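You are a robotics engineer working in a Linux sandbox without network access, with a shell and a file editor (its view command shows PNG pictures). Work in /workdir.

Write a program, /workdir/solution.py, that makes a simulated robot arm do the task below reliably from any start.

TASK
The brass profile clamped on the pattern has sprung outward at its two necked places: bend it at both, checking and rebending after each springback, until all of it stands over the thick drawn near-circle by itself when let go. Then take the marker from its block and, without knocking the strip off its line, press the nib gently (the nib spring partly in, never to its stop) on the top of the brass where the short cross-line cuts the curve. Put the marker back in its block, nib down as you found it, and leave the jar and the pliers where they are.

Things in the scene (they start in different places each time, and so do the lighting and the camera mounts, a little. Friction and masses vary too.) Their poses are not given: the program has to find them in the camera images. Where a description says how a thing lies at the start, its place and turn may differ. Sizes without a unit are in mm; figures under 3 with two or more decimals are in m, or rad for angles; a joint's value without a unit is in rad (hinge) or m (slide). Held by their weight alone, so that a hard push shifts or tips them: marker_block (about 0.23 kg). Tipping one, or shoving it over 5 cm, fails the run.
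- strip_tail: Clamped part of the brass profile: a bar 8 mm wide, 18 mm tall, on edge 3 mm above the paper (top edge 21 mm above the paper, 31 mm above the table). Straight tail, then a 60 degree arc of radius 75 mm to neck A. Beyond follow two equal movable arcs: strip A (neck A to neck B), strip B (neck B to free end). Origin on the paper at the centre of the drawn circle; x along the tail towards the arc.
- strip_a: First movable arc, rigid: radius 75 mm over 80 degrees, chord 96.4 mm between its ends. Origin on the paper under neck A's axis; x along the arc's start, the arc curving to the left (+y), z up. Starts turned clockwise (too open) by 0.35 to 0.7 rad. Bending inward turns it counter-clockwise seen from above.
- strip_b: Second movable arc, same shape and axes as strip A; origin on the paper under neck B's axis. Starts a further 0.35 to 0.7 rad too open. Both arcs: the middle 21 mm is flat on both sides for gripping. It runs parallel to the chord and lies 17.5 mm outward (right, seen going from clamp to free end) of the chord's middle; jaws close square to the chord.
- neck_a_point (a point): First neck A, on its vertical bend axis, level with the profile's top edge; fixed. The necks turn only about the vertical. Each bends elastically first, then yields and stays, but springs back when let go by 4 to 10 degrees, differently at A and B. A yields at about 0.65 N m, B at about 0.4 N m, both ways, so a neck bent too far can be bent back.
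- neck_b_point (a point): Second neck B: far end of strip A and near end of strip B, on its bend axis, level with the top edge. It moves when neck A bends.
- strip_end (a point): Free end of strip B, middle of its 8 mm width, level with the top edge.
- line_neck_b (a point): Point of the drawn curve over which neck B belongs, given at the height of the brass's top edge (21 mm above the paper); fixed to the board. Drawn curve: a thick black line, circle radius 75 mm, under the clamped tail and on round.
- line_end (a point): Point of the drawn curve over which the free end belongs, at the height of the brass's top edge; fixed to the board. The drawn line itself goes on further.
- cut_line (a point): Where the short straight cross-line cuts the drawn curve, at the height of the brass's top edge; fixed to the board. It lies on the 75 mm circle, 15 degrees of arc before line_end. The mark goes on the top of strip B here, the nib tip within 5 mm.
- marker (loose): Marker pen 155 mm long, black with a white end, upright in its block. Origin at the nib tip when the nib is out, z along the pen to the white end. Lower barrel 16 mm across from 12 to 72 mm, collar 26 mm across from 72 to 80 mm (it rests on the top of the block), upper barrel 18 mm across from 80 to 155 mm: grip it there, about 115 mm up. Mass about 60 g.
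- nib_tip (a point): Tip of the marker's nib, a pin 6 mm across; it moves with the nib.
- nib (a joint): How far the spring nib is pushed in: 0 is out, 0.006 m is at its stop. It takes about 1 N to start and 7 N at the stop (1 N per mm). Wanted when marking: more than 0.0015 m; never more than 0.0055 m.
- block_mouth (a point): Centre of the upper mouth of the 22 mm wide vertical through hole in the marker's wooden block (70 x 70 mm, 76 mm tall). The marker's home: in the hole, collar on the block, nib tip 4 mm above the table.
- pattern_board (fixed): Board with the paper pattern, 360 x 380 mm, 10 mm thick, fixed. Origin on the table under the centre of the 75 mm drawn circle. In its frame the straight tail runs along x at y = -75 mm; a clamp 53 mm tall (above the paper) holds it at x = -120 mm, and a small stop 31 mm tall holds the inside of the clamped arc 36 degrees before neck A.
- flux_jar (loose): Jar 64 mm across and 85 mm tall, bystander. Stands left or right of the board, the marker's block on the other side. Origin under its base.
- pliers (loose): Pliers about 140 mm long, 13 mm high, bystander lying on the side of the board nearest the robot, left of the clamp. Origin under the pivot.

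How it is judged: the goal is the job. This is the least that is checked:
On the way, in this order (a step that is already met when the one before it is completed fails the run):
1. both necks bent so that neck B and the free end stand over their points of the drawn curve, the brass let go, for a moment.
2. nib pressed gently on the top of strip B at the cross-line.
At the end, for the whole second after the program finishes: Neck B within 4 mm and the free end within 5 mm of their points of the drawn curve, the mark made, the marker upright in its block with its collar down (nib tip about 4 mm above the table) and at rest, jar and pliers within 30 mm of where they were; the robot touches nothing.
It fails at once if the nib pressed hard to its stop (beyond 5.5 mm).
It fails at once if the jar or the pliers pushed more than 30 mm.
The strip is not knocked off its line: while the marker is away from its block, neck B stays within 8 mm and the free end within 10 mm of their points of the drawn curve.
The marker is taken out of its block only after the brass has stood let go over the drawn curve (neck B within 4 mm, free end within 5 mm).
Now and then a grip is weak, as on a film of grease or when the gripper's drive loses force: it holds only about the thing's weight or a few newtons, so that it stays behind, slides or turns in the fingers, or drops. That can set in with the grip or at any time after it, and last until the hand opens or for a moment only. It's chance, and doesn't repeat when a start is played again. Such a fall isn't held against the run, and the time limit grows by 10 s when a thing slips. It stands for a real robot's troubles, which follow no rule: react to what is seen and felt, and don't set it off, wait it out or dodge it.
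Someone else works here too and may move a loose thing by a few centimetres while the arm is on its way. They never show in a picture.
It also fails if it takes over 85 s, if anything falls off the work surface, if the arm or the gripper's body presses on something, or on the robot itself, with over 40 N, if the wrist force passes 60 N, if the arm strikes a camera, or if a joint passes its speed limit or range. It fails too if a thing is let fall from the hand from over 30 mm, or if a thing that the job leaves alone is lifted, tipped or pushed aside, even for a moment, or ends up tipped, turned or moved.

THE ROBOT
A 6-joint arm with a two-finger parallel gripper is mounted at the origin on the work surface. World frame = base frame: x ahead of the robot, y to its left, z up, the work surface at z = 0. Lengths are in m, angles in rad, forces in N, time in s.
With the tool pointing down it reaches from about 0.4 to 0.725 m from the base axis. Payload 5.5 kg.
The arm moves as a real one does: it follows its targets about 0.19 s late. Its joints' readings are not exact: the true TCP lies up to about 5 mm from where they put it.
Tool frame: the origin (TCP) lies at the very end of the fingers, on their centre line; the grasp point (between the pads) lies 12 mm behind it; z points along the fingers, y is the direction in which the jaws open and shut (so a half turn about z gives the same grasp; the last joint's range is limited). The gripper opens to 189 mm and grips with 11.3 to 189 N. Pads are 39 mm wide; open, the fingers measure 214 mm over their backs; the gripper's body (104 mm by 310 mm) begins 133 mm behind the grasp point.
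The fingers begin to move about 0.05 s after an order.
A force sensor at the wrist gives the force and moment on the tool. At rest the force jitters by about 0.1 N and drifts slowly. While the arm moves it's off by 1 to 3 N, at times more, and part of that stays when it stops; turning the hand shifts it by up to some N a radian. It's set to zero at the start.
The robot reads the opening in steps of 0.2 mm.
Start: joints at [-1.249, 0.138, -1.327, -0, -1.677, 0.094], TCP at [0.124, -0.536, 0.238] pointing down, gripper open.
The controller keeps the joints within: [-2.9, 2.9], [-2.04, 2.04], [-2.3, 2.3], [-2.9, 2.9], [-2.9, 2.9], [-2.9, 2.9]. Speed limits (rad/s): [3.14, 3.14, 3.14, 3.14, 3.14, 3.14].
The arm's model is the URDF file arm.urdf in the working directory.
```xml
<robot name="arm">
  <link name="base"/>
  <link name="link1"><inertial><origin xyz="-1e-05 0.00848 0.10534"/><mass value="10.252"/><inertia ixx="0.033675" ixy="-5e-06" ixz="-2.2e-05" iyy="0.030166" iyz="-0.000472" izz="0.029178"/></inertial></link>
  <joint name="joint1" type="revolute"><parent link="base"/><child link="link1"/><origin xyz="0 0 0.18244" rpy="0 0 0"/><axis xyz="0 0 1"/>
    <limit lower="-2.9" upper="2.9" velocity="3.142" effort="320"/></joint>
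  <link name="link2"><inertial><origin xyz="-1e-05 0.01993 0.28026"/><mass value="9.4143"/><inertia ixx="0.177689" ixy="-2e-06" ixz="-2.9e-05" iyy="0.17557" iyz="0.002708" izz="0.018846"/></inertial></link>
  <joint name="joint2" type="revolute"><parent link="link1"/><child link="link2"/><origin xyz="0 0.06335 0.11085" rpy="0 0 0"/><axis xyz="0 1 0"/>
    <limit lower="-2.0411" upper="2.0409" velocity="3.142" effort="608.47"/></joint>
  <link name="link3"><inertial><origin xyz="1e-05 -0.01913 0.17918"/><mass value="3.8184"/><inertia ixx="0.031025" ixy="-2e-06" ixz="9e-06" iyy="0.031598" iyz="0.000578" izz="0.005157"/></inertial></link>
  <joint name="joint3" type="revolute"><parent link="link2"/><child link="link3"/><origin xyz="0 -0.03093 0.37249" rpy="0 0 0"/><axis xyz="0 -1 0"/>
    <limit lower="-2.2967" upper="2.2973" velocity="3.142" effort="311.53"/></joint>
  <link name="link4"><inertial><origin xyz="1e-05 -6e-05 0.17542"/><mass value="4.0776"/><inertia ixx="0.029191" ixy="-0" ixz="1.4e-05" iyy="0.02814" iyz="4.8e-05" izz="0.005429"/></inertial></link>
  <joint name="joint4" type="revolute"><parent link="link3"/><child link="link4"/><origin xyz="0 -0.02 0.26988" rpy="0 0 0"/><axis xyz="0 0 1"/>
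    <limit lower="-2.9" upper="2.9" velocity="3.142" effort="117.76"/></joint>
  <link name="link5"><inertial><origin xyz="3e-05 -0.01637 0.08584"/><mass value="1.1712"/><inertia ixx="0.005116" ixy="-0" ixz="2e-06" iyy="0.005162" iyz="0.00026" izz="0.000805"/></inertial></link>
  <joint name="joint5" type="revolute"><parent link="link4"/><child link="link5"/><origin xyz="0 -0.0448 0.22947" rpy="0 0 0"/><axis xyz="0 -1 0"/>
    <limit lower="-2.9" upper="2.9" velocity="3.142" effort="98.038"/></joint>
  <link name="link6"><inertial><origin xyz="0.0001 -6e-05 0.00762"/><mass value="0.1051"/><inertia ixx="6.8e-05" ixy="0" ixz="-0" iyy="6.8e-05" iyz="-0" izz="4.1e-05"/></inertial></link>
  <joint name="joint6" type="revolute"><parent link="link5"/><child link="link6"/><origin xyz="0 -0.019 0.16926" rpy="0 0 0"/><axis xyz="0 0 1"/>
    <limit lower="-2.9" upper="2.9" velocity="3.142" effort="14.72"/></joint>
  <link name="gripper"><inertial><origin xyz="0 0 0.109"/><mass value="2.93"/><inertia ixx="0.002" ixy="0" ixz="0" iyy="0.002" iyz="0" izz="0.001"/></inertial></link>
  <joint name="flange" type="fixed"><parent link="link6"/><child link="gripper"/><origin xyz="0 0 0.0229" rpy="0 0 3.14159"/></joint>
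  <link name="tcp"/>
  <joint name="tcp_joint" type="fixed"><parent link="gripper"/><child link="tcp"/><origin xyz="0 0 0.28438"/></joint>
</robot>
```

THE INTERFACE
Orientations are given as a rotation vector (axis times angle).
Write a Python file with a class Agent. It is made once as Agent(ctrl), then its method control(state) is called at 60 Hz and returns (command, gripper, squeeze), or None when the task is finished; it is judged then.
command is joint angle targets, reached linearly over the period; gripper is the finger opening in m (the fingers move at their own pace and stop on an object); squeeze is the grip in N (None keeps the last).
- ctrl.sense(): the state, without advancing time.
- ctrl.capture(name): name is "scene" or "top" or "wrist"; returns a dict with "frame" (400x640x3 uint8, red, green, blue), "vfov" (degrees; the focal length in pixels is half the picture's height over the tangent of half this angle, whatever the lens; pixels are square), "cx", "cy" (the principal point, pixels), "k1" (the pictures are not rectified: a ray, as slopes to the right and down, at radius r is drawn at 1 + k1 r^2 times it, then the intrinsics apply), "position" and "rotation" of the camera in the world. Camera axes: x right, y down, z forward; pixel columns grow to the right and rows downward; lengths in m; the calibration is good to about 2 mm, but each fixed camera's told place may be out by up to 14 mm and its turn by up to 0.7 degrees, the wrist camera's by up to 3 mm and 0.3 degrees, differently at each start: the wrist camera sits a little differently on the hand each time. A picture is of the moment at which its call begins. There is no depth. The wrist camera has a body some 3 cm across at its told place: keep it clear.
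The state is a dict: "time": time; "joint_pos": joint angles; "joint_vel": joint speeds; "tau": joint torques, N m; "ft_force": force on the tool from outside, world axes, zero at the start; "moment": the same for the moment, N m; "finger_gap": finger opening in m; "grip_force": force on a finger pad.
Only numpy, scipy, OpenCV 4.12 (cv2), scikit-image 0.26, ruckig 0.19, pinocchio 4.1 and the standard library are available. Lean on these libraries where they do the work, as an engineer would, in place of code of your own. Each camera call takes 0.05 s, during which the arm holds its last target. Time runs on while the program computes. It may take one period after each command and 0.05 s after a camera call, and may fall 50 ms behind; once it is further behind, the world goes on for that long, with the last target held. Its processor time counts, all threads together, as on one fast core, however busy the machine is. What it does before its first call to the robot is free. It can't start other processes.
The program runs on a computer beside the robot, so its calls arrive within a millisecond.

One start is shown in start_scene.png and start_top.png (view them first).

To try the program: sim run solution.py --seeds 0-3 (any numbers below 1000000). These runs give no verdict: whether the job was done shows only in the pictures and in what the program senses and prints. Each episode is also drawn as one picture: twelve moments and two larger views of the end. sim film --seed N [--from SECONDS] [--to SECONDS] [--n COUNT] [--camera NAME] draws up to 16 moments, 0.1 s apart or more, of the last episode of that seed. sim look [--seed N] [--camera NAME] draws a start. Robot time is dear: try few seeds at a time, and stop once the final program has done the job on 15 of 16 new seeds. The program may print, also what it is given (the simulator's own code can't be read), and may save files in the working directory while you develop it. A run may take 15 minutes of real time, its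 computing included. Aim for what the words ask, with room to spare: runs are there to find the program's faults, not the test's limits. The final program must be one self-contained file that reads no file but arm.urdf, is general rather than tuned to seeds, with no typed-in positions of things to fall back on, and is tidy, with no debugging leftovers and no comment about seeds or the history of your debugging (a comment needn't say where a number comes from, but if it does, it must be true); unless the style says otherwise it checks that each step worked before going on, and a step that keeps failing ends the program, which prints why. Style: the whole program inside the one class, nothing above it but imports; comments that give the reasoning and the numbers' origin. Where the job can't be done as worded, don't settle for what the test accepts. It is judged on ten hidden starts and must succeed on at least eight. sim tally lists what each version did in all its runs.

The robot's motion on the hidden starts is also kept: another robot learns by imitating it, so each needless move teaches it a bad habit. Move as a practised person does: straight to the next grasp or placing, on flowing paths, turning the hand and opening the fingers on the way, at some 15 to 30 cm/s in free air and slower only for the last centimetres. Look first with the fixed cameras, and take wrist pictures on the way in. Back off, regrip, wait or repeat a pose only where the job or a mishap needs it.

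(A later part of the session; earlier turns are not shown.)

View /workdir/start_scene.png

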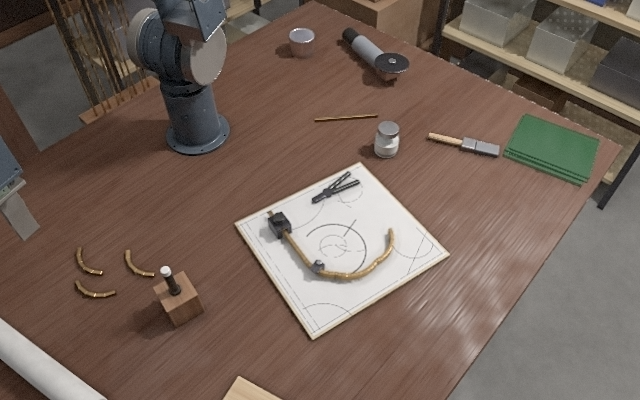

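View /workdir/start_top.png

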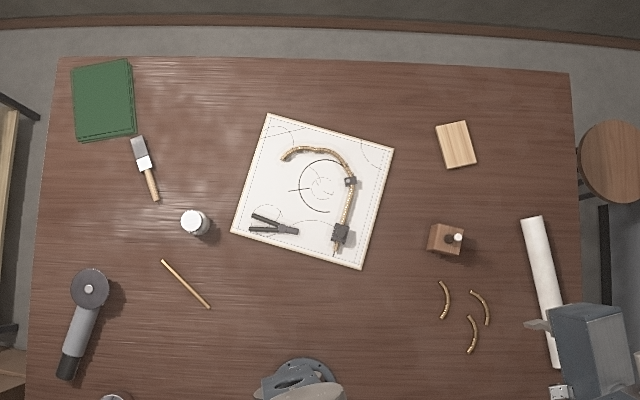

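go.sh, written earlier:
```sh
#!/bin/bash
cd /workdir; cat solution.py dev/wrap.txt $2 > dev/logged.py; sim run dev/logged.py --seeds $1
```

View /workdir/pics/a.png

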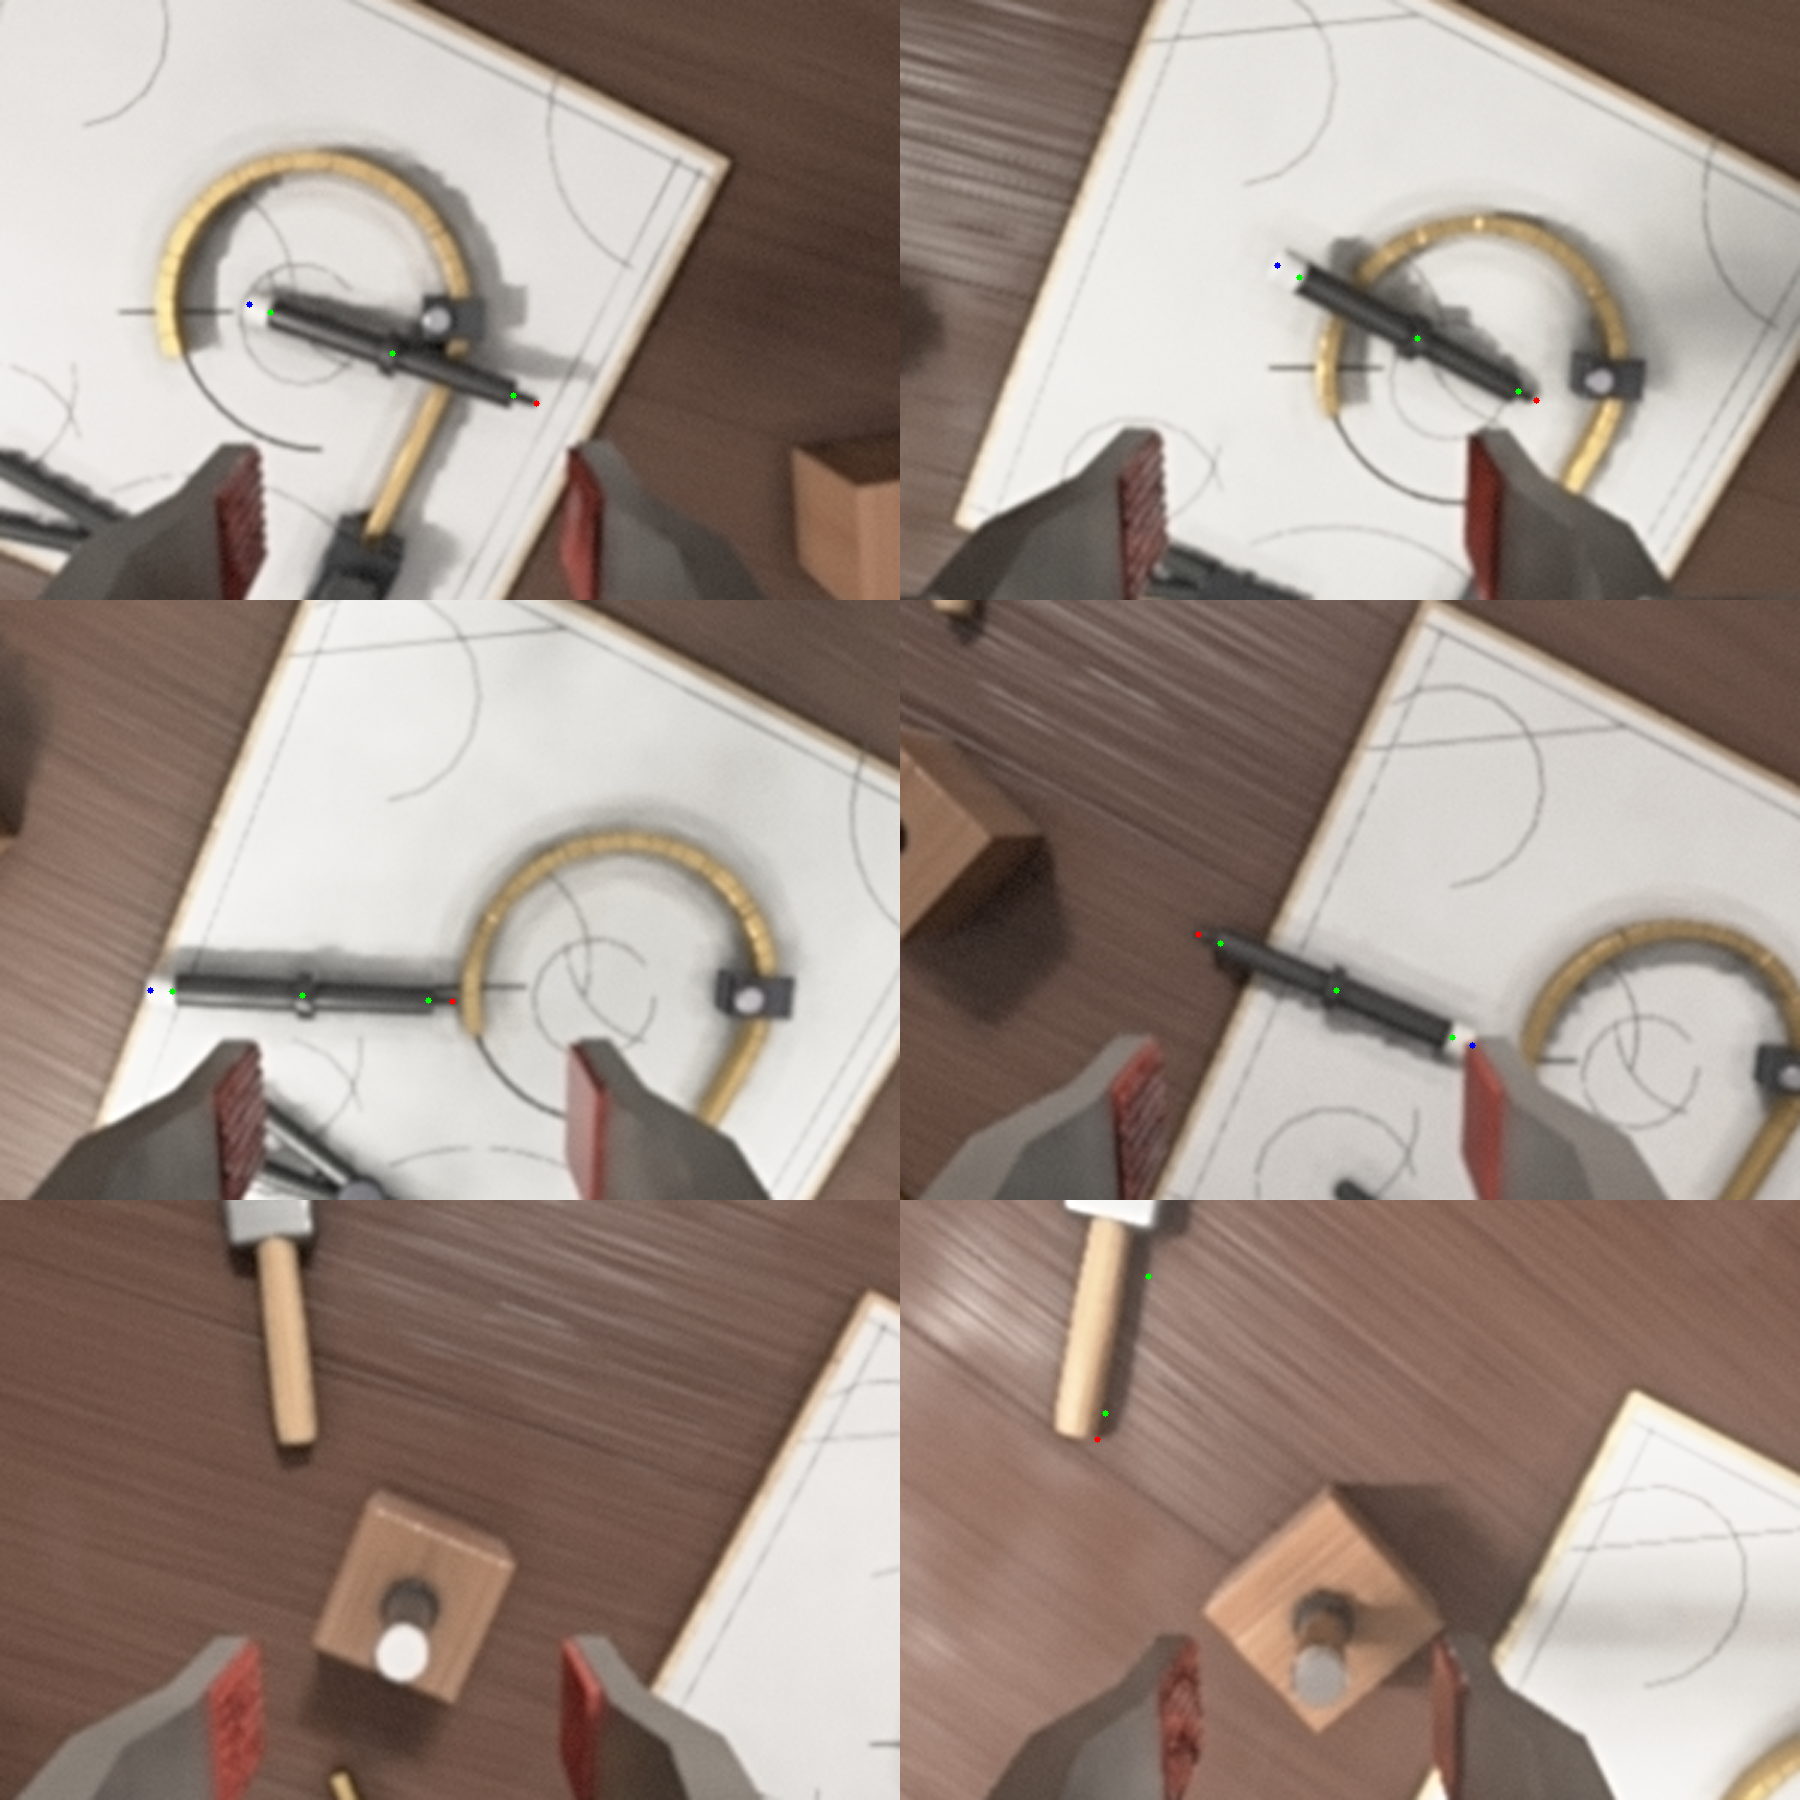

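```bash
cd /workdir && wc -l solution.py && sed -n 1,330p solution.py
```

```bash
cd /workdir && sed -n 330,680p solution.py
```

```bash
cd /workdir && sed -n 680,1100p solution.py
```

```bash
cd /workdir && cat dev/go.sh dev/wrap.txt dev/h_drop.txt dev/off.py dev/t17.py; ls dev dev/logs; sim tally
```

```text
987 solution.py
from types import SimpleNamespace

import cv2
import numpy as np
import pinocchio as pin
import ruckig
from scipy.spatial.transform import Rotation


class Agent:
    """Bends the brass profile onto its drawn circle, marks it, and puts the marker back.

    One grip on the middle of strip B governs both necks: the hand's place sets neck A and its
    heading sets A + B. The wrist camera sees the strip between the opened fingers, so each
    springback is measured without the hand leaving it. The fixed cameras can be 25 mm out and
    only say where to go; all fine work is relative to the wrist camera, calibrated on the pads.

    The job is a generator that runs one step per control period. Used throughout (m, rad, N, s):
      pose   x, y, z, yaw, pitch of the TCP; pitch 0 points down, the camera is on the yaw side
      board  x, y, z, yaw and two tilts of the drawn circle's centre, on the paper
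      necks  the angles of necks A and B; 0 is on the line, positive is inward
      pen    the marker in the tool frame: x, y of its axis level with the grasp point, the
             length from there to the nib, and its turn about the jaw direction
    """

    # From the task's description. Places on the circle are angles from the board's x axis.
    RADIUS = 0.075
    NECK_A, NECK_B, GRIP, CUT, END = np.radians([-30, 50, 90, 115, 130])
    PAPER, BRASS_TOP, BOARD_SIZE = 0.010, 0.021, np.array([0.36, 0.38])
    BLOCK_TOP, PEN_HOME, PEN_GRIP, GRASP = 0.076, 0.004, 0.115, 0.012
    PERIOD, LAG = 1 / 60, 0.19

    # The pattern as measured in pictures, in its own frame: board's middle and border lines.
    BOARD_MIDDLE = np.array([-0.02, 0.03])
    BORDER_X, BORDER_Y = (-0.1854, 0.1472), (-0.1481, -0.1351, 0.2028)
    # The brass shows its top and a dimmer side. Views from different places agree best when the
    # middle of its yellow band is taken to be this high above the paper.
    BRASS_BAND = 0.017
    # The inner pad bridges the curve, so the jaws shut at 9.3 mm, centred inside the strip's line.
    JAW_RADIUS = 0.0744
    # The marker's rims as the wrist camera sees them: height above the nib, apparent radius, arc
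    # in degrees from the camera's side, samples. White end (three), collar, end of the barrel.
    RIMS = ((0.155, 0.0087, (110, 250), 12), (0.155, 0.009, (-60, 60), 8), (0.143, 0.0086, (-50, 50), 8),
            (0.072, 0.0106, (-50, 50), 8), (0.012, 0.0064, (-80, 80), 10))

    PRESS = 4.0     # 1 N to start and 1 N per mm: the nib is 3 mm in, between 1.5 and 5.5 mm
    CRUISE = 0.27   # speed in free air
    HOVER = 0.185   # fingertips 26 mm above the standing marker

    class Failed(Exception):
        """A step keeps failing, so the program ends."""

    class Slipped(Exception):
        """The marker has moved in the fingers or left them."""

    def __init__(self, ctrl):
        cv2.setNumThreads(1)
        self.model = pin.buildModelFromUrdf("arm.urdf")
        self.data, self.tcp = self.model.createData(), self.model.getFrameId("tcp")
        self.ctrl, self.state = ctrl, ctrl.sense()
        self.q, self.sent = np.array(self.state["joint_pos"]), self.now
        self.base, self.legs = self.pose(), []          # the target is base plus the legs under way
        self.gap, self.squeeze = self.state["finger_gap"], 40.0
        self.force, self.twist = np.zeros(3), 0.0       # smoothed wrist force and vertical moment
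        self.mount = np.zeros(4)                        # wrist camera's shift and roll on the hand
        self.board = self.necks = self.home = None      # home: x, y of the marker's hole
        self.pen, self.pushed = None, 0.0               # pushed: how far a press may have slid it up
        self.marked = self.lost = self.wary = False     # wary: the marker's hold is known less well
        self.script = self.job()

    def control(self, state):
        self.state = state
        self.force += 0.4 * (state["ft_force"] - self.force)
        self.twist += 0.4 * (state["moment"][2] - self.twist)
        try:
            if self.pen is not None and state["finger_gap"] < 0.012:    # the barrel holds 17 mm
                self.pen, self.lost = None, True
                self.script.throw(self.Slipped("the marker has left the fingers"))
            else:
                next(self.script)
        except StopIteration:
            return None
        except self.Failed as why:
            self.say(f"stopped: {why}")
            return None
        # Whatever is asked, the joints stay inside their range and under 2.5 rad/s.
        most = 2.5 * max(self.now - self.sent, self.PERIOD)
        step = self.solve(self.target(self.now + self.PERIOD), self.q) - self.q
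        limit = self.model.upperPositionLimit - 0.03
        self.q, self.sent = np.clip(self.q + np.clip(step, -most, most), -limit, limit), self.now
        return self.q, self.gap, self.squeeze

    def say(self, text):
        print(f"{self.now:5.1f} s  {text}")

    # ---------------------------------------------------------------------------------- the job

    def job(self):
        self.survey()
        yield from self.shape_strip()
        yield from self.use_pen()
        if np.any(self.misfit() > [0.0032, 0.0042]):    # last seen after the mark; allowed: 4 and 5
            self.say("the brass has left its line")
            yield from self.shape_strip()
            yield from self.until(self.move(self.at_height(self.goal, 0.07)) + self.LAG)
        self.say("finished")

    def survey(self):
        """Rough places of everything from the top camera, while the arm is still out of its view."""
        top = self.look("top")
        self.board = self.find_board(top)
        self.necks = self.search_necks(top, np.full(2, -0.525), 0.25)   # each is 0.35 to 0.7 open
        self.home = self.find_pen(top, self.board[:2], (0.27, 0.57), 0.003)
        if self.home is None:
            self.home = self.find_pen(self.look("scene"), self.board[:2], (0.27, 0.57), 0.003)
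        if self.home is None:
            raise self.Failed("neither fixed camera shows the marker in its block")
        self.calibrate_mount(self.look("wrist"))

    # -------------------------------------------------------------------------------- the brass

    def shape_strip(self):
        """Bend, let go, look, and bend again by the springback that was seen."""
        yield from self.reach_strip()
        spring = np.radians([4.5, 4.5])     # about the least there can be, so as not to overbend
        for _ in range(8):
            # A degree at A moves the free end 2.6 mm, at B 1.7 mm. A neck within 1.5 mm is left.
            start, error = self.necks, np.abs(self.necks) * [0.148, 0.096]
            way = -np.sign(start) * ((error > 0.0015) | (error == error.max()))
            furthest = yield from self.bend(np.where(way, way * spring, start), way, spring)
            seen = yield from self.see_brass(0.004, 0.5)
            if seen:
                self.say("let go: neck B {:.1f} mm and the end {:.1f} mm off".format(*1000 * self.misfit()))
                if np.all(self.misfit() < [0.002, 0.0025]):     # half of what is allowed
                    return
            if seen and furthest is not None:
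                # In trials the strip followed the hand about 2 % short over a long bend. A
                # springback well outside the stated 4 to 10 degrees is a slip, and is not learnt.
                back = way * (furthest - self.necks) - 0.018 * np.abs(furthest - start)
                spring = np.where((back > np.radians(3)) & (back < np.radians(11.5)), back, spring)
            grip = self.grip_pose(self.necks)
            if seen and np.linalg.norm((grip - self.goal)[:2]) < 0.02 and abs((grip - self.goal)[3]) < 0.2:
                self.gap = 0.035            # the strip is still between the fingers
                yield from self.until(self.move(grip, 0.08) + 0.1)
            else:
                yield from self.reach_strip()
        raise self.Failed("the brass does not come to rest over its line")

    def reach_strip(self):
        """Swing in and down round strip B, correcting the aim from a wrist picture on the way."""
        for _ in range(3):
            arrive = yield from self.travel(self.grip_pose(self.necks), 0.12, 0.06)
            yield from self.until(arrive - 0.8)         # by then the hand is past the tall things
            self.move(self.at_height(self.goal, 0.06))
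            yield from self.until(arrive - 0.08)
            if (yield from self.see_brass(0.044, 0.25)) or (yield from self.see_brass(0.044, 0.5)):
                grip = self.grip_pose(self.necks)
                aligned = self.move(self.at_height(grip, 0.06), 0.15)
                yield from self.until(max(aligned - 0.25, self.done - 0.4))
                if (yield from self.lower(grip, 0.1)):
                    return
        raise self.Failed("could not get the fingers round strip B")

    def bend(self, held, way, spring):
        """Grip, take the necks to `held` in the directions `way`, ease off and let go.

        Returns the furthest angles reached, or None if the grip gave way. Under load the joints
        stick up to 5 mm short, which would trade A for B by 3 degrees. So A is servoed on the
        joint readings, and the heading is always the A actually reached plus the B wanted.
        """
        force, twist = self.force.copy(), self.twist
        width = yield from self.close(70.0)
        start = furthest = self.necks
        seat = np.array([self.gripped_necks()[0][0] - start[0], 0])    # jaws off the flat's middle
        course = self.timing(np.linalg.norm((self.grip_pose(held) - self.grip_pose(start))[:2]), 0.09, 0.3)
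        began, lead, give, self.legs = self.now, 0.0, np.zeros(3), []
        while True:
            necks, chord = self.gripped_necks()
            necks, load, couple = necks - seat, self.force - force, self.twist - twist
            if not 0.006 < width < 0.013 or abs(self.state["finger_gap"] - width) > 0.003 or np.linalg.norm(load) > 38:
                self.say("the grip on the brass gave way")
                self.halt()
                self.necks, furthest = necks, None
                break
            furthest = np.where(way * necks > way * furthest, necks, furthest)
            there = np.all(way * (held - furthest) < np.radians(0.25)) and abs(couple) < 0.25
            if self.now > began + course.duration + (0.0 if there else 1.3):
                # Ease off first, so that the strip does not snap back. 6 degrees is harmless even
                # to a neck that springs 4: it would take 8 to yield the other way.
                self.necks = held - way * np.maximum(spring, np.radians(6))
                yield from self.until(self.move(self.grip_pose(self.necks + seat), 0.09) + 0.1)
                break
            aim, due = (start + (held - start) * self.share(course, self.now - began - delay) for delay in (0, self.LAG))
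            lead = np.clip(lead + 2.5 * self.PERIOD * (due[0] - necks[0]), -0.06, 0.06)
            # The strip is rigid along A's chord and upright, so the hand gives way there: along the
            # chord until the jaws bear no couple. With the arm's 5 N/mm that takes about 0.4 s.
            give += self.PERIOD * np.r_[0.011 * couple * chord, 1e-4 * load[2]]
            ahead = aim[0] + lead - necks[0]
            self.base = self.grip_pose(seat + [necks[0] + ahead, aim[1] - ahead]) + np.r_[give, 0, 0]
            yield
        self.gap = 0.056                    # wide enough for the camera to see to the free end
        yield from self.until(self.now + 0.35)
        return furthest

    # ------------------------------------------------------------------------------- the marker

    def use_pen(self):
        """Mark and put back. After any slip the marker goes home first, to be gripped afresh."""
        for _ in range(8):
            try:
                if self.lost:
                    yield from self.retrieve_pen()
                elif self.pen is not None:
                    yield from self.stow_pen(self.goal[3])
                if not self.marked:
                    yield from self.take_pen()
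                    yield from self.mark()
                    yield from self.stow_pen(self.goal[3])
                yield from self.withdraw()
                return
            except self.Slipped as what:
                self.say(what)
                self.halt()
                self.wary = True
        raise self.Failed("the marker keeps slipping")

    def take_pen(self):
        """Look three times on the way in, as the block may be moved at any moment."""
        yaw = self.board[3] + self.CUT - np.pi / 2      # along the strip at the mark
        height = self.table + self.PEN_HOME + self.PEN_GRIP - self.GRASP
        over = np.linalg.norm(self.goal[:2] - self.home) < 0.015 and abs(self.goal[4]) < 0.1
        for _ in range(4):
            arrive = yield from self.travel(np.r_[self.home, 0, yaw, 0], 0 if over else self.table + self.HOVER, 0.09)
            over = False
            if arrive - self.now > 0.7:
                yield from self.until(arrive - 0.65)
                if (yield from self.see_pen_in_block()):
                    self.move(np.r_[self.home, self.goal[2:]], 0.15)
            yield from self.until(self.done - 0.1)
            if not (yield from self.see_pen_in_block()):
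                if not (yield from self.look_from_behind(self.see_pen_in_block)):
                    raise self.Failed("the marker is not to be seen in its block")
                continue
            yield from self.until(self.move(np.r_[self.home, self.goal[2:]], 0.15) - 0.3)
            yield from self.until(self.move(self.at_height(self.goal, height), 0.15) - 0.15)
            seen = yield from self.see_pen_in_block()
            miss = np.abs(self.turn(self.home - self.goal[:2], -yaw))
            if not seen or miss[1] > 0.03:              # not between the fingers any more
                continue
            if np.any(miss > [0.003, 0.0015]):
                self.move(np.r_[self.home, self.goal[2:]], 0.15)
            # The arm must have stopped sinking, or it would press the collar on the block.
            yield from self.until(self.done + 0.15)
            self.base[2] += 0.0005
            width = yield from self.close(40.0)
            cam = self.look("wrist")
            pen = self.centre_pen(cam, self.standing_pen(cam), 0.012) * [1, 0, 1, 1]    # jaws centre it
            if 0.015 < width < 0.02 and abs(pen[0]) < 0.008:
                self.pen, self.pushed, self.wary = pen, 0.0, False
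                self.home = self.nib(cam.hand)[:2]
                return
            self.gap = 0.09
            yield from self.until(self.now + 0.25)
        raise self.Failed("could not grip the marker")

    def mark(self):
        """Draw the marker out and bring it down on the strip, watching that it stays put in the hand."""
        # Setting off upward, the sticking elbow pulls the hand 3 mm towards the base. Aiming half
        # of that outward keeps the barrel within its play in the hole.
        self.base[:2] *= 1 + 0.0015 / np.linalg.norm(self.base[:2])
        up = self.move(self.at_height(self.goal, self.goal[2] + 0.1), 0.2)     # nib 28 mm over the block
        yield from self.until(up - 0.35)
        yield from self.check_grip(self.look("wrist"))
        yaw = self.goal[3]
        arrive = self.move(self.at_height(self.pen_pose(self.spot(), yaw), self.goal[2]))
        yield from self.until(arrive - 0.3)
        yield from self.check_grip(self.look("wrist"))
        self.move(self.pen_pose(self.spot(0.03), yaw), 0.15)
        yield from self.until(arrive + 0.05)
        cam = self.look("wrist")
        yield from self.check_grip(cam)
        if not ((yield from self.see_brass(0.006, 0.05, cam)) or (yield from self.see_brass(0.012, 0.15))):
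            raise self.Failed("the strip is not to be seen under the marker")
        yield from self.until(self.move(self.pen_pose(self.spot(0.009), yaw), 0.1) - 0.1)
        yield from self.press()

    def press(self):
        """Servo on the nib's force: the strip's height is not known well enough to go by travel."""
        surface, give_up = self.spot()[2], self.now + 5
        readings, steady = [], 0
        while steady < 12:
            height = self.nib(self.hand())[2] - surface
            # The sensor's error depends on the motion, so its zero is taken while creeping down,
            # just before the nib can touch.
            if height > 0.004 or not readings:
                readings.append(self.force[2])
            push = self.force[2] - np.median(readings[-10:])
            steady = steady + 1 if abs(push - self.PRESS) < 0.6 else 0
            # At 12 mm/s the target is at most 2.3 mm, or 2.3 N, ahead of the lagging arm.
            self.base[2] -= self.PERIOD * np.clip(0.003 * (self.PRESS - push), -0.012, 0.012)
            self.pushed = max(0.0, -height - 0.005)
            if height < -0.012 or self.now > give_up:   # a sound press took 7 mm in trials
                raise self.Slipped("the nib does not take up the press")
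            yield
        self.marked = True
        self.say(f"marked with {push:.1f} N")

    def stow_pen(self, yaw):
        """Put the marker into its hole and let go. The barrel has 3 mm of play."""
        def nib_at(height, offset):
            return self.pen_pose(np.r_[self.home + self.polar(offset, yaw), self.table + height], yaw)

        upright = abs(self.pen[3]) < 0.5                # otherwise it was picked up lying
        # The camera judges least well along its own direction, so that is where retries aim off.
        for offset in (0, 0.004, -0.004, 0.008, -0.008):
            nib = self.nib(self.hand())
            if offset or np.linalg.norm(nib[:2] - self.home) > 0.008 or nib[2] > self.table + 0.055:
                yield from self.reach_hole(lambda: nib_at(self.BLOCK_TOP + 0.025, offset), upright)
                self.squeeze = 20.0 if upright else 40.0    # a slide, rather than a hard push, on a miss
                if self.wary:                           # feel the nib and the barrel's end in
                    yield from self.until(self.move(nib_at(self.BLOCK_TOP + 0.008, offset), 0.08) + 0.3)
                    if not (yield from self.lower(nib_at(self.BLOCK_TOP - 0.018, offset), 0.016, 3.0)):
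                        continue
            yield from self.lower(nib_at(self.PEN_HOME, offset), 0.12)
            if self.nib(self.hand())[2] < self.table + 0.02:
                self.gap, self.pen = 0.07, None
                yield from self.until(self.now + 0.2)
                return
            self.wary = True
        raise self.Failed("the marker does not go into its hole")
```

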